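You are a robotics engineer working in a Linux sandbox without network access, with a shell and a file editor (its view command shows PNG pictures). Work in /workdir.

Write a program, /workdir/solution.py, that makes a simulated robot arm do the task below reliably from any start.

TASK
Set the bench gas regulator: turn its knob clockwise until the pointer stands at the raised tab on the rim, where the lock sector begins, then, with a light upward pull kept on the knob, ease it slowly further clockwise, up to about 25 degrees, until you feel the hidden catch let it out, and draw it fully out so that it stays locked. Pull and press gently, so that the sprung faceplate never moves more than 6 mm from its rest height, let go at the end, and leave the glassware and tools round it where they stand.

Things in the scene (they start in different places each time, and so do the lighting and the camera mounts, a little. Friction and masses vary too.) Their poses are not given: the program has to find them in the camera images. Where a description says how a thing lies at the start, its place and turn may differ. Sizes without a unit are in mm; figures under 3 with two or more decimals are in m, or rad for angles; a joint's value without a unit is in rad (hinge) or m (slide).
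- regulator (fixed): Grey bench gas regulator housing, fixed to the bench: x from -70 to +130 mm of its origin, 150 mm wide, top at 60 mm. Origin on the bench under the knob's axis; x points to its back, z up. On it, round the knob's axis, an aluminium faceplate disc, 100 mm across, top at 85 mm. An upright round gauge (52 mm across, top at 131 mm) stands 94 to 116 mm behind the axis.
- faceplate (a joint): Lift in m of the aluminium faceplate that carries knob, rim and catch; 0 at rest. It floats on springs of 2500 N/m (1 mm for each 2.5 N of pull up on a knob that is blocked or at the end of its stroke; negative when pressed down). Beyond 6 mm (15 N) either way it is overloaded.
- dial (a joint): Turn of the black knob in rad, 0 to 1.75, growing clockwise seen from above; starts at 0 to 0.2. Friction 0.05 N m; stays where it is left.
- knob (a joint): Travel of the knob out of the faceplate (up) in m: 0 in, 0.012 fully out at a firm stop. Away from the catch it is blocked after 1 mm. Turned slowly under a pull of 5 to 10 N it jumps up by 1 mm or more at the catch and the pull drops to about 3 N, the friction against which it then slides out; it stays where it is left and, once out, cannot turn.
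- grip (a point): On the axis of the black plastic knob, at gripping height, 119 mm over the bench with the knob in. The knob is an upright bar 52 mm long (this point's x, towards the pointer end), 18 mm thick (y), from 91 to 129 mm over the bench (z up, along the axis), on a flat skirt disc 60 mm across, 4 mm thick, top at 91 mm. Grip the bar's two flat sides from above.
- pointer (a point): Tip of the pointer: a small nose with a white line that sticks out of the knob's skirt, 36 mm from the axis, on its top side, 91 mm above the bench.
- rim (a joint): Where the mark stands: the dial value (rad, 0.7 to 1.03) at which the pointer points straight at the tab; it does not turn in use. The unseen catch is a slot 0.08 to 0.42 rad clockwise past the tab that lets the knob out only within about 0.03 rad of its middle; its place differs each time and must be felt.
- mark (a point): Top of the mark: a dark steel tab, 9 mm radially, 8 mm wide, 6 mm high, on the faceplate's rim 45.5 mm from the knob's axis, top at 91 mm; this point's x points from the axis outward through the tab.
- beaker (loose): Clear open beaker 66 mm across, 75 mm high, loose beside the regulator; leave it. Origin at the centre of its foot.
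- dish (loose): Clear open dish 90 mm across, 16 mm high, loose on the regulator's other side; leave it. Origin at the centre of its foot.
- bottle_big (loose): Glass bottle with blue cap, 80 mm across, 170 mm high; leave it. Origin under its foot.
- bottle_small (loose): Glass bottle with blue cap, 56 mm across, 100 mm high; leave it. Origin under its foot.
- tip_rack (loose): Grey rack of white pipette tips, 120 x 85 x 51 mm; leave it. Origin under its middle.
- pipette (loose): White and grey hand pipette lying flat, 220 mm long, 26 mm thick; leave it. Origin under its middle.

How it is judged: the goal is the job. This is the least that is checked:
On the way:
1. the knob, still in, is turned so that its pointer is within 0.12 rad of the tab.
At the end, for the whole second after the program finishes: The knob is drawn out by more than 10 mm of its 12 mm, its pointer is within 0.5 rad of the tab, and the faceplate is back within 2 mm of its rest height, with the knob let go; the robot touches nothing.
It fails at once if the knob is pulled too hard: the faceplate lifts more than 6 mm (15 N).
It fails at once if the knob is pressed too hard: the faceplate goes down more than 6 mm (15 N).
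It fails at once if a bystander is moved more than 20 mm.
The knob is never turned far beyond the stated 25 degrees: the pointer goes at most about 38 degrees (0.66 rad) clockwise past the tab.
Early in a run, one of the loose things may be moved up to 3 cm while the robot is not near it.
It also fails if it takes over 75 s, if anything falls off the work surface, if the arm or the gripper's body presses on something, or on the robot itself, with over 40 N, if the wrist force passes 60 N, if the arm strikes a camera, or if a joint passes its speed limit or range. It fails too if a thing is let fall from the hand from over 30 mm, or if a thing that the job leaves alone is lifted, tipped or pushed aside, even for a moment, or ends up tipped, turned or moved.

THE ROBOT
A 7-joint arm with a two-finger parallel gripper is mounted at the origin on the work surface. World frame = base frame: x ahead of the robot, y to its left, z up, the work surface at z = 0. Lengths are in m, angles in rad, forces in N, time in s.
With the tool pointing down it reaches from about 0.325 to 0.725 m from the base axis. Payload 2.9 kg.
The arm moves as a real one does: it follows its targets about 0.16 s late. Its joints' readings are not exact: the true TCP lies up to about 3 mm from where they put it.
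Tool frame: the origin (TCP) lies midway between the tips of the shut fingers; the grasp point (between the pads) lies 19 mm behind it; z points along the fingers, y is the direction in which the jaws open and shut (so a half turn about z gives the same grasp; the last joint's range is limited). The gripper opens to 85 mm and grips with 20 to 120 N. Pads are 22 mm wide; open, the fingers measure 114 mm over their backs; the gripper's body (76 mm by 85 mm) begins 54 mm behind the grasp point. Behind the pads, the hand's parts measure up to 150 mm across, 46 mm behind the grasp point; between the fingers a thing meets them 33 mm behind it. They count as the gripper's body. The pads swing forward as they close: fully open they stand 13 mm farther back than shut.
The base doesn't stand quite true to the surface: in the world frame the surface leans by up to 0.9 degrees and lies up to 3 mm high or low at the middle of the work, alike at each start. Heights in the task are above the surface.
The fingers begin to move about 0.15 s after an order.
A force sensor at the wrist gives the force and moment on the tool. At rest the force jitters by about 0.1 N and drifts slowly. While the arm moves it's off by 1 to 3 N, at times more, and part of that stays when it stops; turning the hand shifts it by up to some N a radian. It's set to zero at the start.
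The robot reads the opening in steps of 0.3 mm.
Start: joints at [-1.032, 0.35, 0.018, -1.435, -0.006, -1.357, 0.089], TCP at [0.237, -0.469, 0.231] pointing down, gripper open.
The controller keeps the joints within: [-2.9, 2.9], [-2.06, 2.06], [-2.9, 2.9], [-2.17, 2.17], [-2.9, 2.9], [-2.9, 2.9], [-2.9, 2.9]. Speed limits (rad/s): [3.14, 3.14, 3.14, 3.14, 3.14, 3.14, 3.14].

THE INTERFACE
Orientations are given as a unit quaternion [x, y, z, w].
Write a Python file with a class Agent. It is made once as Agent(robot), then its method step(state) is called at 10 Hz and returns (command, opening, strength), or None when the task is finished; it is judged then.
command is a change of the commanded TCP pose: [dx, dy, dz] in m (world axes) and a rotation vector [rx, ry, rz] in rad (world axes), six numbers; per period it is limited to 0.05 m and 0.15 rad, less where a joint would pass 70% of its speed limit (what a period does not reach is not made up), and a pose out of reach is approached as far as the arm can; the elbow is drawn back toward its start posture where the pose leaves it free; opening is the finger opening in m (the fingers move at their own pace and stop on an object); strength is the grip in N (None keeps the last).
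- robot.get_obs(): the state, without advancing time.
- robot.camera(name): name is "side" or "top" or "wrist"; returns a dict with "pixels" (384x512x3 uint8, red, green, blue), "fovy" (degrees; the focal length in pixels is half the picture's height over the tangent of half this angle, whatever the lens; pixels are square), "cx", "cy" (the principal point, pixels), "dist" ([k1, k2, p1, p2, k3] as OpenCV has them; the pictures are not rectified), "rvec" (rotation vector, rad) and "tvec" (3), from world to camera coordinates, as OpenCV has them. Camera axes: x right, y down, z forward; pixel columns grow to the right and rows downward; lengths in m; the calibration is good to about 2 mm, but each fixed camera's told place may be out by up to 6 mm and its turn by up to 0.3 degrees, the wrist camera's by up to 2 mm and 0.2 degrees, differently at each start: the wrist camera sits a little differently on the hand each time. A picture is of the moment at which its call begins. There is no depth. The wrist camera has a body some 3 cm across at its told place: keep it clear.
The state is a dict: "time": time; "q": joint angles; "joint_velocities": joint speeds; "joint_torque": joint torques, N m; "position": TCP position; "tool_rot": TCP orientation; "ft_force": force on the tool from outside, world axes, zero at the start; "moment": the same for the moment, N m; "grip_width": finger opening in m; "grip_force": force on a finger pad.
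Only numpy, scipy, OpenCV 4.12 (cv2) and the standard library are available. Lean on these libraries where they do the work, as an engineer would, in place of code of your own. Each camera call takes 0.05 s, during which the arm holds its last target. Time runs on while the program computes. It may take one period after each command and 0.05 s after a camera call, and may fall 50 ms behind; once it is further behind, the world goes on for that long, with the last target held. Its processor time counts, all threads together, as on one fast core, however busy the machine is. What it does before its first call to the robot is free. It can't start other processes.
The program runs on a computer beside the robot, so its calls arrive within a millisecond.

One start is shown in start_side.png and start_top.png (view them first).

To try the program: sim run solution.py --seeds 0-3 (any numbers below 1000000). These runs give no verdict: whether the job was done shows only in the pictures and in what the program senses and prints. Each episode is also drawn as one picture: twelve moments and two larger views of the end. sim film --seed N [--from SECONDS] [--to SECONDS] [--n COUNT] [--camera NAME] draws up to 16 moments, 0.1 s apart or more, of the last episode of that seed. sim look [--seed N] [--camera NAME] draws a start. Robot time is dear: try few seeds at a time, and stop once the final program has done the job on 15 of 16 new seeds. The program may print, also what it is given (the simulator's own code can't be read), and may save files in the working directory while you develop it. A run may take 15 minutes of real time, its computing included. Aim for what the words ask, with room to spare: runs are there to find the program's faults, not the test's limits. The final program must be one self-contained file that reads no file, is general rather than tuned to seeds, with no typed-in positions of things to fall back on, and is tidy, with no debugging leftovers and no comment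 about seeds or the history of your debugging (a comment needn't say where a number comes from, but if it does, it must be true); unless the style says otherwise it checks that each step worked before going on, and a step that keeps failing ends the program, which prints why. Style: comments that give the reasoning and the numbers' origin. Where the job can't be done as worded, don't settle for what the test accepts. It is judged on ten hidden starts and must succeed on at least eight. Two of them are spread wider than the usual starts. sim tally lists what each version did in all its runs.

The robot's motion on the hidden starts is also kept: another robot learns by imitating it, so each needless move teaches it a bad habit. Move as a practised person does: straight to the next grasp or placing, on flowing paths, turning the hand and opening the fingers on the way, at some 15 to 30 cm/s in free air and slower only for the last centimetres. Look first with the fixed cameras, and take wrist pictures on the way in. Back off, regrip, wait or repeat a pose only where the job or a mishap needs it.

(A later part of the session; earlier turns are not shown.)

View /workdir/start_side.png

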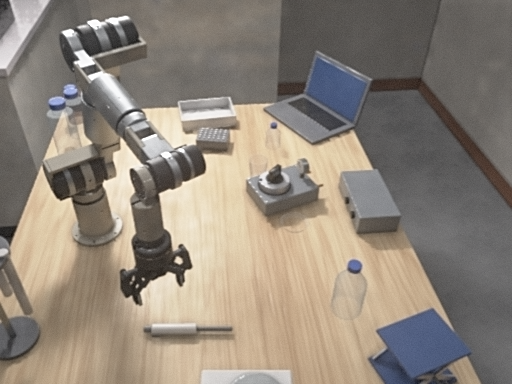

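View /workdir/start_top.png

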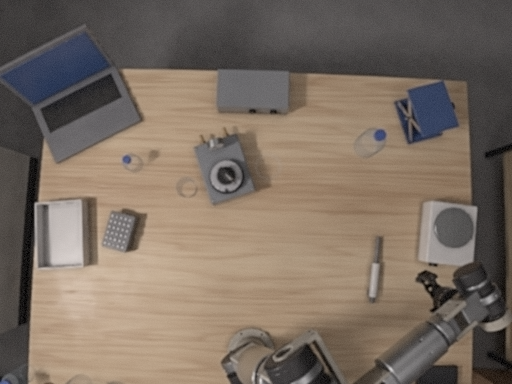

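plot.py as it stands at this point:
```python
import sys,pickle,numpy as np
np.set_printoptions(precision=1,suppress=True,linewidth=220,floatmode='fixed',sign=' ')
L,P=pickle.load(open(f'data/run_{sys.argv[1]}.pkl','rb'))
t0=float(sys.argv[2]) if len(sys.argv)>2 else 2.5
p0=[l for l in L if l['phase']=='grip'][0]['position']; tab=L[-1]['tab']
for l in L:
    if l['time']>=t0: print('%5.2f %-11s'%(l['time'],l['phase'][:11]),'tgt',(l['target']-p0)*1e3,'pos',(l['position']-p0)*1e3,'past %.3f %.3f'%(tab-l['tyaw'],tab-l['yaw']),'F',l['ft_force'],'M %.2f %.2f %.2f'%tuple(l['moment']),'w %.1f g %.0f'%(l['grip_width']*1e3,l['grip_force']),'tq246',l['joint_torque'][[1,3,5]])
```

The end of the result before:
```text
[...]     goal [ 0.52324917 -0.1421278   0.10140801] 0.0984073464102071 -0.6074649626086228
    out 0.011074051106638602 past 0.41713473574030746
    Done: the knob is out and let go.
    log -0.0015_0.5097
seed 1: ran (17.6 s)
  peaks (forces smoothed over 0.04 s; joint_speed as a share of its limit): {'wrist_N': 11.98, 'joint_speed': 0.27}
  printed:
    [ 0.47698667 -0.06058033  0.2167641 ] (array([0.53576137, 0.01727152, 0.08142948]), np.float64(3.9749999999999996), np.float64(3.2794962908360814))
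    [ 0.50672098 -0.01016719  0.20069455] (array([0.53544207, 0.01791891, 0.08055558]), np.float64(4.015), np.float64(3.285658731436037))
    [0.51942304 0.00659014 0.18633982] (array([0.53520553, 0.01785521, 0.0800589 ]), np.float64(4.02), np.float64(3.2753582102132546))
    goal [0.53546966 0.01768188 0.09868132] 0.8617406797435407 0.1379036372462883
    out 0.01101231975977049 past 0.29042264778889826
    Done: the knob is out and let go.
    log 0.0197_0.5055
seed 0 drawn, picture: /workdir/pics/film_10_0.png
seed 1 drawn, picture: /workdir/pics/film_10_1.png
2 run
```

```bash
cd /workdir; python3 plot.py -0.0015_0.5097 2.5
```

```bash
cd /workdir; python3 plot.py 0.0197_0.5055 3.3
```

View /workdir/pics/film_10_0.png

```text
 2.50 approach    tgt [ 0.2 -2.2 14.9] pos [-3.7 -7.7 37.0] past -0.705 -0.700 F [-1.0 -0.5 -0.5] M -0.01 0.05 0.01 w 45.1 g 0 tq246 [-16.2   6.9   1.0]
 2.60 approach    tgt [ 1.0 -0.5  9.2] pos [-4.0 -9.6 27.7] past -0.706 -0.696 F [-0.8 -0.4 -0.4] M 0.00 0.01 0.01 w 45.1 g 0 tq246 [-16.5   6.9   1.0]
 2.70 approach    tgt [ 1.7  0.8  4.4] pos [-3.5 -8.0 19.9] past -0.706 -0.700 F [-0.9  0.3 -0.7] M 0.01 0.04 -0.00 w 45.1 g 0 tq246 [-16.7   6.8   1.0]
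 2.80 approach    tgt [ 2.0  1.1  0.5] pos [-2.0 -5.1 13.5] past -0.706 -0.705 F [-0.3 -0.1 -0.6] M 0.01 0.02 -0.00 w 45.1 g 0 tq246 [-16.8   6.7   1.0]
 2.90 approach    tgt [ 1.9  0.7 -2.8] pos [-0.9 -2.5  8.1] past -0.706 -0.708 F [-0.3 -0.3 -0.0] M 0.00 0.02 0.01 w 45.1 g 0 tq246 [-17.0   6.6   1.0]
 3.00 approach    tgt [ 1.6 -0.3 -4.0] pos [-0.2 -0.7  3.6] past -0.706 -0.709 F [-0.7 -0.5 -0.1] M 0.01 0.03 -0.00 w 45.1 g 0 tq246 [-17.0   6.5   0.9]
 3.10 grip        tgt [ 1.6 -0.3 -4.0] pos [ 0.0  0.0  0.0] past -0.706 -0.709 F [-0.2  0.3 -0.2] M 0.01 0.01 0.00 w 45.1 g 0 tq246 [-17.4   6.6   1.0]
 3.20 grip        tgt [ 1.6 -0.3 -4.0] pos [-0.0 -0.2 -2.1] past -0.706 -0.709 F [-0.7 -0.4 -0.3] M -0.01 0.03 0.00 w 45.1 g 0 tq246 [-17.4   6.6   0.9]
 3.30 grip        tgt [ 1.6 -0.3 -4.0] pos [-0.4 -0.4 -3.2] past -0.706 -0.709 F [-0.6 -0.3 -0.2] M -0.01 0.04 0.01 w 39.2 g 0 tq246 [-17.2   8.0   0.9]
 3.40 grip        tgt [ 1.6 -0.3 -4.0] pos [-1.0 -0.3 -3.9] past -0.706 -0.709 F [-1.0 -0.0  0.2] M -0.10 -0.01 0.01 w 24.4 g 1 tq246 [-17.2  10.2   0.9]
 3.50 turn_to_tab tgt [ 1.7 -0.4 -3.8] pos [-0.9 -3.0 -3.9] past -0.694 -0.702 F [ 1.9 -2.8  1.7] M -0.40 -0.47 -0.02 w 17.2 g 53 tq246 [-16.8  13.0   0.1]
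 3.60 turn_to_tab tgt [ 1.8 -0.5 -3.7] pos [-0.9 -3.0 -3.9] past -0.661 -0.703 F [ 1.9 -3.4  0.9] M -0.62 -0.51 -0.00 w 17.2 g 53 tq246 [-16.3  13.5  -0.4]
 3.70 turn_to_tab tgt [ 1.8 -0.6 -3.6] pos [-0.8 -3.0 -3.9] past -0.610 -0.703 F [ 0.4 -4.2  0.9] M -0.78 -0.18 0.02 w 17.2 g 53 tq246 [-16.5  14.4  -1.1]
 3.80 turn_to_tab tgt [ 1.8 -0.8 -3.5] pos [-0.7 -3.0 -3.8] past -0.546 -0.679 F [ 0.2 -5.3  0.7] M -1.00 -0.08 0.06 w 17.2 g 53 tq246 [-16.7  14.7  -1.3]
 3.90 turn_to_tab tgt [ 1.8 -0.9 -3.5] pos [-0.7 -3.0 -3.6] past -0.473 -0.638 F [ 0.1 -5.4 -0.0] M -1.01 -0.06 0.06 w 17.2 g 53 tq246 [-16.9  14.9  -1.3]
 4.00 turn_to_tab tgt [ 1.8 -1.0 -3.5] pos [-0.7 -3.0 -3.6] past -0.394 -0.583 F [-0.6 -4.6  0.3] M -0.99 -0.05 0.06 w 17.2 g 53 tq246 [-17.0  14.9  -1.3]
 4.10 turn_to_tab tgt [ 1.8 -1.2 -3.4] pos [-0.6 -3.0 -3.6] past -0.312 -0.516 F [ 0.1 -5.0  0.3] M -0.98 -0.04 0.07 w 17.2 g 53 tq246 [-17.0  15.0  -1.3]
 4.20 turn_to_tab tgt [ 1.9 -1.3 -3.4] pos [-0.6 -3.0 -3.6] past -0.233 -0.442 F [ 0.2 -4.7  0.6] M -0.95 -0.05 0.06 w 17.2 g 53 tq246 [-17.1  15.0  -1.3]
 4.30 turn_to_tab tgt [ 1.9 -1.5 -3.3] pos [-0.6 -3.0 -3.6] past -0.159 -0.364 F [ 0.2 -4.5  0.3] M -0.94 -0.05 0.06 w 17.2 g 53 tq246 [-17.2  15.1  -1.3]
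 4.40 turn_to_tab tgt [ 1.9 -1.6 -3.3] pos [-0.6 -3.0 -3.6] past -0.095 -0.286 F [-0.5 -3.9  0.2] M -0.91 -0.03 0.07 w 17.2 g 53 tq246 [-17.3  15.1  -1.3]
 4.50 turn_to_tab tgt [ 1.9 -1.7 -3.3] pos [-0.6 -3.0 -3.5] past -0.045 -0.212 F [ 0.1 -4.0  0.1] M -0.87 -0.05 0.06 w 17.2 g 53 tq246 [-17.4  15.1  -1.3]
 4.60 turn_to_tab tgt [ 1.9 -1.8 -3.2] pos [-0.5 -2.9 -3.5] past -0.012 -0.145 F [ 0.2 -3.5  0.2] M -0.86 -0.05 0.06 w 17.2 g 53 tq246 [-17.5  15.2  -1.3]
 4.70 turn_to_tab tgt [ 1.9 -1.9 -3.2] pos [-0.5 -2.9 -3.5] past 0.000 -0.089 F [-0.2 -3.8  0.3] M -0.83 -0.05 0.06 w 17.2 g 53 tq246 [-17.6  15.2  -1.3]
 4.80 draw_out    tgt [ 1.9 -2.0 -2.6] pos [-0.5 -2.9 -3.5] past 0.000 -0.049 F [-0.1 -3.6 -0.2] M -0.83 -0.04 0.06 w 17.2 g 53 tq246 [-17.7  15.3  -1.3]
 4.90 draw_out    tgt [ 1.9 -2.1 -2.0] pos [-0.5 -2.9 -3.3] past 0.000 -0.023 F [ 0.1 -3.9 -0.5] M -0.93 -0.03 0.05 w 17.2 g 53 tq246 [-18.0  15.5  -1.3]
 5.00 draw_out    tgt [ 2.0 -2.2 -1.5] pos [-0.5 -2.9 -2.9] past 0.000 -0.011 F [-0.1 -4.2 -1.5] M -0.99 -0.02 0.07 w 17.2 g 53 tq246 [-19.0  15.8  -1.3]
 5.10 draw_out    tgt [ 2.0 -2.4 -1.1] pos [-0.4 -2.9 -2.6] past 0.000 -0.007 F [-0.3 -4.4 -2.4] M -1.07 -0.03 0.06 w 17.2 g 53 tq246 [-21.0  16.1  -1.3]
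 5.20 draw_out    tgt [ 2.0 -2.5 -0.7] pos [-0.4 -2.9 -2.3] past 0.000 -0.005 F [-0.3 -4.8 -3.0] M -1.12 -0.04 0.06 w 17.2 g 53 tq246 [-23.5  16.3  -1.4]
 5.30 draw_out    tgt [ 2.0 -2.6 -0.3] pos [-0.4 -2.9 -2.1] past 0.000 -0.004 F [ 0.0 -4.7 -3.5] M -1.13 -0.08 0.05 w 17.2 g 53 tq246 [-26.3  16.4  -1.4]
 5.40 draw_out    tgt [ 2.0 -2.8 -0.0] pos [-0.4 -2.9 -1.8] past 0.000 -0.003 F [-0.1 -4.6 -4.0] M -1.13 -0.11 0.08 w 17.2 g 53 tq246 [-29.5  16.5  -1.5]
 5.50 draw_out    tgt [ 2.0 -2.9  0.2] pos [-0.4 -2.9 -1.6] past 0.000 -0.003 F [-0.0 -4.9 -4.2] M -1.14 -0.12 0.06 w 17.2 g 53 tq246 [-33.0  16.6  -1.5]
 5.60 draw_out    tgt [ 2.0 -3.1  0.5] pos [-0.4 -2.9 -1.5] past 0.000 -0.003 F [-0.1 -5.1 -4.1] M -1.20 -0.11 0.05 w 17.2 g 53 tq246 [-36.7  16.6  -1.5]
 5.70 draw_out    tgt [ 2.0 -3.2  0.8] pos [-0.4 -2.9 -1.4] past 0.000 -0.003 F [-0.2 -4.9 -4.1] M -1.19 -0.11 0.06 w 17.2 g 53 tq246 [-38.8  16.7  -1.5]
 5.80 draw_out    tgt [ 2.0 -3.4  1.1] pos [-0.4 -2.9 -1.3] past 0.000 -0.003 F [-0.1 -4.9 -4.1] M -1.21 -0.09 0.06 w 17.2 g 53 tq246 [-42.6  16.7  -1.5]
 5.90 draw_out    tgt [ 2.0 -3.5  1.4] pos [-0.4 -2.9 -0.7] past 0.000 -0.003 F [-0.4 -4.9 -4.5] M -1.18 -0.02 0.05 w 17.2 g 53 tq246 [-41.8  16.9  -1.3]
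 6.00 draw_out    tgt [ 2.1 -3.6  1.5] pos [-0.4 -2.9 -0.1] past 0.000 -0.003 F [-0.1 -4.5 -5.7] M -1.17 -0.03 0.06 w 17.2 g 52 tq246 [-42.8  17.6  -1.3]
 6.10 draw_out    tgt [ 2.1 -3.7  1.6] pos [-0.4 -2.9  0.4] past 0.010 -0.002 F [-0.4 -4.1 -7.0] M -1.14 -0.02 0.06 w 17.2 g 52 tq246 [-43.4  18.1  -1.3]
 6.20 draw_out    tgt [ 2.1 -3.9  1.6] pos [-0.4 -2.9  0.8] past 0.020 -0.002 F [-0.6 -3.9 -7.8] M -1.04 0.02 0.09 w 17.2 g 52 tq246 [-44.0  18.5  -1.2]
 6.30 draw_out    tgt [ 2.0 -4.0  1.5] pos [-0.4 -2.9  1.1] past 0.030 0.004 F [-1.3 -3.9 -8.4] M -1.04 0.11 0.09 w 17.2 g 52 tq246 [-44.4  19.0  -1.0]
 6.40 draw_out    tgt [ 2.0 -4.1  1.5] pos [-0.3 -2.9  1.2] past 0.040 0.011 F [-1.5 -3.7 -8.8] M -1.03 0.18 0.08 w 17.2 g 52 tq246 [-44.3  19.4  -0.9]
 6.50 draw_out    tgt [ 2.0 -4.2  1.4] pos [-0.3 -3.0  1.4] past 0.050 0.020 F [-1.6 -2.7 -9.1] M -0.78 0.14 0.09 w 17.2 g 52 tq246 [-43.9  19.6  -0.7]
 6.60 draw_out    tgt [ 1.9 -4.2  1.2] pos [-0.3 -3.0  1.5] past 0.060 0.029 F [-1.5 -2.8 -9.5] M -0.81 0.14 0.09 w 17.2 g 52 tq246 [-43.0  19.7  -0.3]
 6.70 draw_out    tgt [ 1.9 -4.3  1.1] pos [-0.3 -2.9  1.7] past 0.070 0.039 F [-1.3 -2.6 -9.8] M -0.82 0.15 0.07 w 17.2 g 52 tq246 [-41.7  19.9   0.2]
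 6.80 draw_out    tgt [ 1.9 -4.4  0.9] pos [-0.3 -2.9  1.9] past 0.080 0.049 F [ -1.5  -2.7 -10.3] M -0.83 0.11 0.10 w 17.2 g 52 tq246 [-40.0  19.9   0.8]
 6.90 draw_out    tgt [ 1.8 -4.5  0.7] pos [-0.3 -2.9  2.0] past 0.090 0.059 F [ -1.7  -2.6 -10.1] M -0.85 0.16 0.09 w 17.2 g 52 tq246 [-37.8  20.1   1.0]
 7.00 draw_out    tgt [ 1.8 -4.5  0.4] pos [-0.4 -2.9  2.0] past 0.100 0.071 F [ -2.0  -2.4 -10.5] M -0.85 0.27 0.09 w 17.2 g 52 tq246 [-35.2  20.4   1.1]
 7.10 draw_out    tgt [ 1.7 -4.6  0.2] pos [-0.3 -3.0  2.0] past 0.110 0.082 F [ -2.4  -2.2 -10.4] M -0.85 0.37 0.11 w 17.2 g 52 tq246 [-32.2  20.7   1.3]
 7.20 draw_out    tgt [ 1.7 -4.6  0.0] pos [-0.3 -3.0  2.0] past 0.120 0.093 F [ -2.8  -2.1 -10.5] M -0.82 0.49 0.11 w 17.2 g 52 tq246 [-28.7  21.0   1.6]
 7.30 draw_out    tgt [ 1.6 -4.7 -0.2] pos [-0.3 -3.0  2.0] past 0.130 0.103 F [ -3.1  -1.7 -10.6] M -0.71 0.61 0.09 w 17.2 g 52 tq246 [-24.9  21.3   1.8]
 7.40 draw_out    tgt [ 1.5 -4.7 -0.4] pos [-0.3 -3.1  2.1] past 0.140 0.112 F [ -3.7  -1.0 -10.3] M -0.56 0.71 0.09 w 17.2 g 52 tq246 [-22.3  21.5   2.1]
 7.50 draw_out    tgt [ 1.4 -4.7 -0.5] pos [-0.3 -3.1  1.5] past 0.150 0.122 F [-3.8 -0.2 -9.0] M -0.34 0.76 0.10 w 17.2 g 52 tq246 [-22.1  21.6   2.2]
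 7.60 draw_out    tgt [ 1.3 -4.7 -0.5] pos [-0.3 -3.1  1.0] past 0.160 0.131 F [-4.0  0.8 -7.9] M -0.14 0.79 0.09 w 17.2 g 52 tq246 [-21.6  21.6   2.4]
 7.70 draw_out    tgt [ 1.2 -4.6 -0.5] pos [-0.2 -3.1  0.6] past 0.170 0.141 F [-4.3  1.8 -7.0] M 0.03 0.84 0.10 w 17.2 g 52 tq246 [-21.3  21.5   2.5]
 7.80 draw_out    tgt [ 1.1 -4.6 -0.4] pos [-0.2 -3.1  0.4] past 0.180 0.150 F [-4.2  2.2 -6.4] M 0.09 0.85 0.10 w 17.2 g 52 tq246 [-21.1  21.5   2.5]
 7.90 draw_out    tgt [ 0.9 -4.5 -0.2] pos [-0.2 -3.1  0.3] past 0.190 0.160 F [-4.3  2.1 -6.1] M 0.15 0.85 0.09 w 17.2 g 52 tq246 [-21.0  21.4   2.6]
 8.00 draw_out    tgt [ 0.8 -4.4 -0.1] pos [-0.2 -3.1  0.3] past 0.200 0.169 F [-4.4  1.8 -6.1] M 0.14 0.86 0.10 w 17.2 g 52 tq246 [-21.0  21.3   2.5]
 8.10 draw_out    tgt [ 0.7 -4.4  0.0] pos [-0.2 -3.1  0.3] past 0.210 0.179 F [-3.9  2.0 -6.1] M 0.13 0.81 0.09 w 17.2 g 52 tq246 [-21.2  21.2   2.4]
 8.20 draw_out    tgt [ 0.6 -4.3  0.1] pos [-0.2 -3.1  0.4] past 0.220 0.188 F [-3.9  1.7 -6.4] M 0.13 0.75 0.09 w 17.2 g 52 tq246 [-21.6  21.0   2.3]
 8.30 draw_out    tgt [ 0.5 -4.3  0.2] pos [-0.2 -3.0  0.5] past 0.230 0.198 F [-3.5  1.5 -6.5] M 0.13 0.71 0.07 w 17.2 g 52 tq246 [-22.1  20.9   2.2]
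 8.40 draw_out    tgt [ 0.4 -4.2  0.3] pos [-0.2 -3.0  0.5] past 0.240 0.207 F [-3.4  1.3 -6.4] M 0.12 0.62 0.09 w 17.2 g 52 tq246 [-22.8  20.8   2.0]
 8.50 draw_out    tgt [ 0.4 -4.2  0.4] pos [-0.2 -3.0  0.6] past 0.250 0.217 F [-2.9  1.4 -6.7] M 0.13 0.57 0.08 w 17.2 g 52 tq246 [-23.6  20.7   1.7]
 8.60 draw_out    tgt [ 0.3 -4.2  0.5] pos [-0.3 -3.0  0.6] past 0.260 0.227 F [-2.6  0.8 -6.9] M 0.02 0.51 0.08 w 17.2 g 52 tq246 [-24.5  20.6   1.4]
 8.70 draw_out    tgt [ 0.3 -4.1  0.6] pos [-0.3 -3.0  0.5] past 0.270 0.238 F [-2.1  1.3 -6.7] M 0.09 0.39 0.08 w 17.2 g 52 tq246 [-25.4  20.5   1.1]
 8.80 draw_out    tgt [ 0.2 -4.0  0.6] pos [-0.3 -3.1  0.6] past 0.280 0.249 F [-2.1  2.5 -6.9] M 0.28 0.46 0.11 w 17.2 g 52 tq246 [-26.3  19.7   0.7]
 8.90 draw_out    tgt [ 0.2 -3.9  0.7] pos [-0.3 -3.1  0.6] past 0.290 0.260 F [-2.0  3.0 -7.1] M 0.42 0.38 0.10 w 17.2 g 52 tq246 [-27.3  19.8   0.3]
 9.00 draw_out    tgt [ 0.1 -3.8  0.8] pos [-0.4 -3.1  0.6] past 0.300 0.270 F [-1.6  3.4 -6.8] M 0.54 0.28 0.09 w 17.2 g 52 tq246 [-28.4  19.7  -0.1]
 9.10 draw_out    tgt [ 0.1 -3.7  0.8] pos [-0.4 -3.2  0.6] past 0.310 0.281 F [-1.4  4.2 -7.1] M 0.66 0.20 0.10 w 17.2 g 52 tq246 [-29.5  19.5  -0.6]
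 9.20 draw_out    tgt [ 0.1 -3.6  0.9] pos [-0.4 -3.2  0.7] past 0.320 0.291 F [ 0.2  4.5 -7.2] M 0.78 -0.08 0.10 w 17.2 g 52 tq246 [-30.6  19.3  -0.8]
 9.30 draw_out    tgt [ 0.2 -3.4  0.9] pos [-0.5 -3.3  0.7] past 0.330 0.301 F [ 0.8  5.2 -7.1] M 0.90 -0.22 0.10 w 17.2 g 52 tq246 [-31.4  19.2  -1.0]
 9.40 draw_out    tgt [ 0.2 -3.2  1.0] pos [-0.5 -3.3  0.7] past 0.340 0.312 F [ 0.9  5.6 -7.1] M 0.96 -0.23 0.09 w 17.2 g 52 tq246 [-31.3  19.4  -1.0]
 9.50 draw_out    tgt [ 0.2 -3.0  1.0] pos [-0.5 -3.3  0.8] past 0.350 0.322 F [ 0.6  5.9 -7.6] M 1.01 -0.15 0.09 w 17.2 g 52 tq246 [-31.2  18.7  -0.9]
 9.60 draw_out    tgt [ 0.3 -2.9  1.0] pos [-0.5 -3.2  0.9] past 0.360 0.333 F [ 0.9  5.9 -7.5] M 1.04 -0.17 0.09 w 17.2 g 52 tq246 [-31.1  18.9  -0.9]
 9.70 draw_out    tgt [ 0.3 -2.7  1.0] pos [-0.5 -3.3  0.9] past 0.370 0.343 F [ 0.8  5.9 -7.9] M 1.03 -0.18 0.09 w 17.2 g 52 tq246 [-31.0  18.9  -0.9]
 9.80 draw_out    tgt [ 0.4 -2.5  1.0] pos [-0.4 -3.2  1.0] past 0.380 0.353 F [ 0.8  5.7 -8.0] M 1.00 -0.17 0.09 w 17.2 g 52 tq246 [-30.8  19.0  -0.9]
 9.90 draw_out    tgt [ 0.4 -2.3  0.9] pos [-0.4 -3.3  1.1] past 0.390 0.363 F [ 0.7  5.7 -8.0] M 0.99 -0.18 0.11 w 17.2 g 52 tq246 [-30.5  19.0  -0.9]
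10.00 draw_out    tgt [ 0.4 -2.2  0.9] pos [-0.4 -3.2  1.1] past 0.400 0.373 F [ 0.8  5.4 -8.1] M 0.95 -0.18 0.11 w 17.2 g 52 tq246 [-30.3  19.0  -0.9]
10.10 draw_out    tgt [ 0.5 -2.0  0.9] pos [-0.5 -3.2  1.1] past 0.410 0.383 F [ 0.9  5.4 -8.1] M 0.93 -0.17 0.09 w 17.2 g 52 tq246 [-30.0  19.1  -0.9]
10.20 draw_out    tgt [ 0.5 -1.8  0.8] pos [-0.4 -3.2  1.2] past 0.420 0.394 F [ 0.9  4.9 -8.3] M 0.82 -0.17 0.10 w 17.2 g 52 tq246 [-29.8  19.0  -0.9]
10.30 draw_out    tgt [ 0.6 -1.7  1.1] pos [-0.3 -3.3  1.4] past 0.420 0.405 F [ 1.3  4.5 -4.7] M 0.88 -0.05 0.04 w 17.2 g 53 tq246 [-29.6  18.2  -1.1]
10.40 draw_out    tgt [ 0.6 -1.6  1.4] pos [-0.4 -3.3  1.8] past 0.420 0.413 F [ 0.7  4.8 -4.2] M 0.85 -0.10 0.05 w 17.2 g 53 tq246 [-30.1  17.3  -0.9]
10.50 draw_out    tgt [ 0.7 -1.4  1.7] pos [-0.4 -3.2  1.8] past 0.420 0.418 F [ 1.1  4.2 -4.0] M 0.71 -0.15 0.05 w 17.2 g 53 tq246 [-31.6  16.5  -1.0]
10.60 draw_out    tgt [ 0.7 -1.3  2.0] pos [-0.3 -3.2  1.9] past 0.420 0.420 F [ 1.2  4.1 -3.9] M 0.72 -0.13 0.06 w 17.2 g 53 tq246 [-33.8  15.6  -1.0]
10.70 draw_out    tgt [ 0.8 -1.2  2.3] pos [-0.4 -3.2  1.9] past 0.420 0.421 F [ 1.2  4.1 -3.9] M 0.71 -0.14 0.06 w 17.2 g 53 tq246 [-36.6  14.7  -1.0]
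10.80 draw_out    tgt [ 0.8 -1.1  2.6] pos [-0.3 -3.1  1.9] past 0.420 0.421 F [ 0.7  2.3 -3.9] M 0.36 -0.09 0.05 w 17.2 g 53 tq246 [-39.9  13.9  -1.0]
10.90 draw_out    tgt [ 0.8 -1.1  2.9] pos [-0.3 -2.9  1.9] past 0.420 0.420 F [ 1.2  0.6 -3.9] M -0.01 -0.17 0.00 w 17.2 g 53 tq246 [-42.4  13.1  -1.3]
11.00 draw_out    tgt [ 0.9 -1.1  3.2] pos [-0.3 -2.8  2.6] past 0.420 0.421 F [ 1.2 -0.3 -4.2] M -0.19 -0.18 -0.01 w 17.2 g 53 tq246 [-41.7  12.4  -1.4]
11.10 draw_out    tgt [ 0.9 -1.1  3.5] pos [-0.4 -2.9  3.2] past 0.420 0.421 F [ 1.3 -0.2 -4.2] M -0.14 -0.21 0.03 w 17.2 g 53 tq246 [-41.7  11.8  -1.4]
11.20 draw_out    tgt [ 1.0 -1.1  3.7] pos [-0.4 -2.9  3.7] past 0.420 0.421 F [ 1.3  0.0 -4.3] M -0.18 -0.24 0.01 w 17.2 g 53 tq246 [-41.7  11.3  -1.5]
11.30 draw_out    tgt [ 1.1 -1.1  4.0] pos [-0.4 -2.9  4.2] past 0.420 0.420 F [ 1.5 -0.4 -4.2] M -0.20 -0.29 0.01 w 17.2 g 53 tq246 [-41.6  10.9  -1.6]
11.40 draw_out    tgt [ 1.1 -1.1  4.3] pos [-0.4 -2.9  4.4] past 0.420 0.421 F [ 1.8 -0.3 -4.2] M -0.18 -0.37 -0.00 w 17.2 g 53 tq246 [-41.5  10.6  -1.7]
11.50 draw_out    tgt [ 1.2 -1.1  4.6] pos [-0.4 -2.9  4.7] past 0.420 0.421 F [ 2.1 -0.4 -4.5] M -0.24 -0.41 -0.01 w 17.2 g 53 tq246 [-41.5  10.4  -1.8]
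11.60 draw_out    tgt [ 1.3 -1.1  4.9] pos [-0.4 -2.9  5.0] past 0.420 0.421 F [ 2.4 -0.4 -4.2] M -0.23 -0.51 0.00 w 17.2 g 53 tq246 [-41.4  10.3  -2.0]
11.70 draw_out    tgt [ 1.4 -1.1  5.1] pos [-0.5 -2.9  5.2] past 0.420 0.420 F [ 2.9 -0.6 -4.3] M -0.26 -0.61 0.00 w 17.2 g 53 tq246 [-41.3  10.5  -2.2]
11.80 draw_out    tgt [ 1.5 -1.1  5.4] pos [-0.5 -2.8  5.3] past 0.420 0.420 F [ 3.5 -0.6 -4.2] M -0.28 -0.71 0.00 w 17.2 g 53 tq246 [-41.2  10.8  -2.3]
11.90 draw_out    tgt [ 1.6 -1.2  5.7] pos [-0.5 -2.7  5.5] past 0.420 0.420 F [ 4.0 -1.6 -4.3] M -0.46 -0.81 0.01 w 17.2 g 53 tq246 [-41.1  11.3  -2.5]
12.00 draw_out    tgt [ 1.8 -1.2  6.0] pos [-0.5 -2.7  5.7] past 0.420 0.420 F [ 4.3 -2.6 -4.3] M -0.66 -0.90 0.01 w 17.2 g 53 tq246 [-41.0  12.1  -2.7]
12.10 draw_out    tgt [ 1.9 -1.3  6.3] pos [-0.5 -2.6  5.9] past 0.420 0.420 F [ 4.5 -3.2 -4.3] M -0.79 -0.94 0.02 w 17.2 g 53 tq246 [-40.9  12.8  -2.9]
12.20 draw_out    tgt [ 2.1 -1.4  6.5] pos [-0.5 -2.6  6.0] past 0.420 0.421 F [ 4.9 -3.2 -4.2] M -0.78 -1.00 0.01 w 17.2 g 53 tq246 [-40.9  13.5  -3.0]
12.30 draw_out    tgt [ 2.3 -1.5  6.8] pos [-0.5 -2.6  6.1] past 0.420 0.421 F [ 5.0 -3.1 -4.3] M -0.79 -1.08 0.02 w 17.2 g 53 tq246 [-40.8  14.3  -3.1]
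12.40 draw_out    tgt [ 2.4 -1.6  7.1] pos [-0.5 -2.6  6.1] past 0.420 0.421 F [ 5.2 -3.1 -4.4] M -0.79 -1.14 0.01 w 17.2 g 53 tq246 [-40.8  14.4  -3.3]
12.50 draw_out    tgt [ 2.6 -1.7  7.4] pos [-0.5 -2.6  6.4] past 0.420 0.421 F [ 4.9 -2.9 -4.2] M -0.75 -1.04 0.01 w 17.2 g 53 tq246 [-41.2  14.5  -3.0]
12.60 draw_out    tgt [ 2.8 -1.8  7.7] pos [-0.5 -2.7  6.5] past 0.420 0.421 F [ 4.8 -2.7 -4.2] M -0.72 -1.00 0.01 w 17.2 g 53 tq246 [-41.5  14.7  -2.9]
12.70 draw_out    tgt [ 2.9 -1.8  7.9] pos [-0.4 -2.6  6.7] past 0.420 0.421 F [ 4.5 -2.7 -4.2] M -0.71 -0.96 0.02 w 17.2 g 53 tq246 [-41.7  14.8  -2.8]
12.80 draw_out    tgt [ 3.0 -1.9  8.2] pos [-0.4 -2.6  6.9] past 0.420 0.421 F [ 4.2 -2.4 -4.1] M -0.67 -0.93 0.01 w 17.2 g 53 tq246 [-42.0  14.9  -2.8]
12.90 draw_out    tgt [ 3.2 -2.0  8.5] pos [-0.4 -2.7  7.2] past 0.420 0.421 F [ 3.8 -2.5 -4.2] M -0.70 -0.84 0.02 w 17.2 g 53 tq246 [-42.5  15.2  -2.7]
13.00 draw_out    tgt [ 3.3 -2.1  8.8] pos [-0.3 -2.7  7.8] past 0.420 0.421 F [ 2.9 -2.9 -4.1] M -0.73 -0.63 0.01 w 17.2 g 53 tq246 [-41.0  15.6  -2.3]
13.10 draw_out    tgt [ 3.3 -2.1  9.1] pos [-0.2 -2.6  8.3] past 0.420 0.420 F [ 1.9 -2.7 -4.2] M -0.76 -0.40 0.01 w 17.2 g 53 tq246 [-41.4  16.3  -1.8]
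13.20 draw_out    tgt [ 3.4 -2.2  9.4] pos [-0.2 -2.6  8.6] past 0.420 0.420 F [ 0.8 -2.7 -3.9] M -0.76 -0.20 -0.00 w 17.2 g 53 tq246 [-41.5  16.8  -1.5]
13.30 draw_out    tgt [ 3.4 -2.3  9.7] pos [-0.1 -2.7  8.9] past 0.420 0.420 F [-0.2 -2.9 -4.3] M -0.74 0.03 -0.02 w 17.2 g 53 tq246 [-41.7  17.4  -1.1]
13.40 draw_out    tgt [ 3.4 -2.4 10.0] pos [-0.0 -2.7  9.2] past 0.420 0.419 F [-1.0 -2.7 -4.1] M -0.74 0.16 -0.04 w 17.2 g 53 tq246 [-41.8  17.8  -0.9]
13.50 draw_out    tgt [ 3.4 -2.4 10.3] pos [-0.0 -2.7  9.7] past 0.420 0.419 F [-1.2 -2.5 -4.1] M -0.75 0.17 -0.05 w 17.2 g 53 tq246 [-41.8  17.7  -0.7]
13.60 draw_out    tgt [ 3.3 -2.5 10.5] pos [-0.0 -2.7 10.1] past 0.420 0.418 F [-1.2 -2.6 -4.1] M -0.75 0.16 -0.03 w 17.2 g 53 tq246 [-41.8  17.8  -0.3]
13.70 draw_out    tgt [ 3.3 -2.6 10.8] pos [-0.0 -2.7 10.4] past 0.420 0.418 F [-1.7 -2.5 -4.4] M -0.71 0.31 -0.03 w 17.2 g 53 tq246 [-42.0  18.3   0.0]
13.80 draw_out    tgt [ 3.2 -2.7 11.1] pos [ 0.0 -2.7 10.5] past 0.420 0.418 F [-2.3 -2.4 -4.7] M -0.68 0.43 -0.05 w 17.2 g 53 tq246 [-42.4  18.7   0.3]
13.90 draw_out    tgt [ 3.2 -2.7 11.3] pos [ 0.1 -2.7 10.7] past 0.420 0.418 F [-2.9 -2.1 -5.0] M -0.64 0.57 -0.04 w 17.2 g 53 tq246 [-42.7  19.2   0.6]
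14.00 draw_out    tgt [ 3.1 -2.8 11.5] pos [ 0.1 -2.8 10.9] past 0.420 0.418 F [-3.2 -1.9 -5.4] M -0.64 0.66 -0.02 w 17.2 g 52 tq246 [-43.1  19.6   0.8]
14.10 draw_out    tgt [ 3.0 -2.8 11.6] pos [ 0.1 -2.8 11.1] past 0.420 0.418 F [-3.9 -1.6 -5.8] M -0.60 0.79 -0.03 w 17.2 g 52 tq246 [-43.4  20.1   1.0]
14.20 draw_out    tgt [ 2.9 -2.9 11.7] pos [ 0.2 -2.8 11.2] past 0.420 0.418 F [-4.3 -1.4 -6.4] M -0.55 0.91 -0.06 w 17.2 g 52 tq246 [-43.8  20.5   1.1]
14.30 draw_out    tgt [ 2.7 -2.9 11.8] pos [ 0.2 -2.9 11.4] past 0.420 0.417 F [-4.7 -1.2 -6.7] M -0.53 1.02 -0.05 w 17.2 g 52 tq246 [-44.1  20.8   1.3]
14.40 let_go      tgt [ 2.6 -2.9 11.3] pos [ 0.2 -2.8 11.6] past 0.420 0.417 F [-5.1 -1.3 -7.3] M -0.48 1.08 -0.06 w 17.2 g 52 tq246 [-44.4  21.0   1.5]
14.50 let_go      tgt [ 2.5 -2.9 10.7] pos [ 0.2 -2.9 11.8] past 0.420 0.417 F [-5.5 -1.0 -7.4] M -0.47 1.17 -0.05 w 17.2 g 52 tq246 [-44.6  20.4   1.6]
14.60 let_go      tgt [ 2.3 -3.0 10.1] pos [ 0.2 -2.9 11.7] past 0.420 0.417 F [-5.5 -1.0 -7.4] M -0.45 1.18 -0.05 w 17.2 g 52 tq246 [-44.3  19.2   2.0]
14.70 let_go      tgt [ 2.1 -3.0  9.6] pos [ 0.2 -2.9 11.7] past 0.420 0.417 F [-5.6 -1.1 -7.3] M -0.42 1.21 -0.08 w 17.2 g 52 tq246 [-43.8  17.9   2.5]
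14.80 let_go      tgt [ 2.0 -3.0  9.0] pos [ 0.3 -2.9 11.7] past 0.420 0.417 F [-5.7 -1.0 -7.4] M -0.41 1.23 -0.05 w 17.2 g 52 tq246 [-43.1  16.5   3.1]
14.90 let_go      tgt [ 1.8 -3.0  8.4] pos [ 0.3 -2.9 11.6] past 0.420 0.417 F [-6.9 -0.7 -7.3] M -0.35 1.47 -0.05 w 17.2 g 52 tq246 [-42.5  15.1   3.4]
15.00 let_go      tgt [ 1.6 -3.0  7.9] pos [ 0.4 -3.0 11.6] past 0.420 0.417 F [-7.8 -0.3 -7.2] M -0.29 1.69 -0.07 w 17.2 g 52 tq246 [-41.9  13.6   3.8]
15.10 let_go      tgt [ 1.3 -3.0  7.3] pos [ 0.4 -3.0 11.5] past 0.420 0.417 F [-8.6  0.1 -6.9] M -0.23 1.88 -0.04 w 17.2 g 52 tq246 [-41.5  12.1   4.2]
15.20 let_go      tgt [ 1.1 -3.0  6.9] pos [ 0.4 -3.0 11.3] past 0.420 0.417 F [-8.7 -0.1 -6.1] M -0.23 1.90 -0.07 w 17.2 g 52 tq246 [-41.3  12.2   4.2]
15.30 let_go      tgt [ 0.8 -3.0  6.5] pos [ 0.4 -3.0 10.9] past 0.420 0.417 F [-8.5  0.0 -5.3] M -0.22 1.88 -0.07 w 17.2 g 52 tq246 [-41.2  11.9   4.2]
15.40 let_go      tgt [ 0.6 -3.0  6.1] pos [ 0.3 -3.0 10.6] past 0.420 0.417 F [-8.4  0.1 -4.4] M -0.20 1.87 -0.05 w 17.2 g 53 tq246 [-41.2  11.5   4.1]
15.50 let_go      tgt [ 0.4 -3.0  5.9] pos [ 0.3 -3.0 10.3] past 0.420 0.417 F [-8.2  0.0 -3.7] M -0.21 1.83 -0.07 w 17.2 g 53 tq246 [-41.4  11.3   4.1]
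15.60 let_go      tgt [ 0.2 -3.0  5.6] pos [ 0.3 -3.0 10.0] past 0.420 0.417 F [-7.9 -0.1 -2.9] M -0.19 1.81 -0.05 w 17.2 g 53 tq246 [-41.8  11.0   4.0]
15.70 let_go      tgt [-0.1 -3.0  5.5] pos [ 0.2 -3.0  9.7] past 0.420 0.417 F [-7.6  0.2 -2.3] M -0.18 1.77 -0.06 w 17.2 g 53 tq246 [-42.2  10.7   3.9]
15.80 let_go      tgt [-0.1 -3.0  5.5] pos [ 0.2 -3.0  9.5] past 0.420 0.417 F [-7.4  0.3 -1.9] M -0.19 1.73 -0.06 w 17.2 g 53 tq246 [-42.8  10.4   3.9]
15.90 let_go      tgt [-0.1 -3.0  5.5] pos [ 0.2 -3.0  9.4] past 0.420 0.417 F [-7.2  0.2 -1.9] M -0.20 1.70 -0.06 w 17.2 g 53 tq246 [-41.2  10.3   3.8]
16.00 let_go      tgt [-0.1 -3.0  5.5] pos [ 3.2 -2.8  9.9] past 0.420 0.415 F [ 0.6 -1.5 -0.2] M -0.11 0.16 0.00 w 22.9 g 1 tq246 [-39.4   9.3   0.8]
16.10 let_go      tgt [-0.1 -3.0  8.9] pos [ 4.7 -0.5 10.1] past 0.420 0.411 F [ 0.4  0.2  0.4] M 0.01 -0.02 -0.01 w 37.7 g 0 tq246 [-38.5   6.0   0.8]
16.20 let_go      tgt [-0.1 -3.0 18.0] pos [ 3.5  0.4  9.1] past 0.420 0.410 F [-0.2  0.1 -0.3] M 0.01 0.02 -0.00 w 44.8 g 0 tq246 [-40.6   6.8  -0.2]
16.30 let_go      tgt [-0.1 -3.0 30.8] pos [ 1.7 -0.7 10.2] past 0.420 0.411 F [ 0.1 -0.3 -0.3] M 0.00 -0.02 -0.00 w 45.1 g 0 tq246 [-40.1  10.4  -0.9]
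16.40 let_go      tgt [-0.1 -3.0 45.5] pos [-3.2 -2.1 14.3] past 0.420 0.415 F [-1.0 -0.2 -0.8] M 0.02 0.03 -0.01 w 45.1 g 0 tq246 [-41.2  17.6  -0.9]
16.50 let_go      tgt [-0.1 -3.0 60.2] pos [-4.1 -5.4 24.9] past 0.420 0.421 F [-0.2 -0.6 -0.2] M -0.06 0.01 0.01 w 45.1 g 0 tq246 [-39.7  16.7  -0.9]
16.60 let_go      tgt [-0.1 -3.0 73.0] pos [-3.0 -5.0 38.6] past 0.420 0.420 F [-0.3 -0.1 -0.0] M 0.01 -0.03 -0.00 w 45.1 g 0 tq246 [-38.3  16.5  -1.0]
16.70 let_go      tgt [-0.1 -3.0 82.0] pos [-2.7 -4.7 52.6] past 0.420 0.420 F [-0.7  0.6 -0.1] M 0.01 0.01 0.01 w 45.1 g 0 tq246 [-37.5  16.6  -1.0]
16.80 let_go      tgt [-0.1 -3.0 85.5] pos [-2.7 -4.9 65.7] past 0.420 0.420 F [ 0.1  0.2  0.2] M 0.01 0.00 -0.00 w 45.1 g 0 tq246 [-36.6  16.5  -1.0]
16.90 let_go      tgt [-0.1 -3.0 85.5] pos [-2.3 -4.5 76.1] past 0.420 0.419 F [ 0.6 -0.0  0.5] M -0.02 0.00 -0.01 w 45.1 g 0 tq246 [-35.9  16.3  -0.9]
17.00 let_go      tgt [-0.1 -3.0 85.5] pos [-2.1 -4.0 82.2] past 0.420 0.418 F [-0.2 -0.2  0.4] M -0.01 0.00 0.00 w 45.1 g 0 tq246 [-36.0  16.4  -0.9]
17.10 let_go      tgt [-0.1 -3.0 85.5] pos [-2.1 -3.7 84.5] past 0.420 0.418 F [ 0.0  0.2  0.5] M 0.01 0.00 0.00 w 45.1 g 0 tq246 [-36.8  16.8  -0.9]
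17.20 let_go      tgt [-0.1 -3.0 85.5] pos [-2.1 -3.5 85.2] past 0.420 0.417 F [-0.1 -0.0  0.1] M -0.00 0.01 0.01 w 45.1 g 0 tq246 [-37.1  16.9  -0.9]
17.30 run         tgt [-0.1 -3.0 85.5] pos [-2.0 -3.4 85.6] past 0.420 0.417 F [-0.3  0.0 -0.0] M 0.01 0.01 -0.01 w 45.1 g 0 tq246 [-37.2  17.0  -0.9]
```

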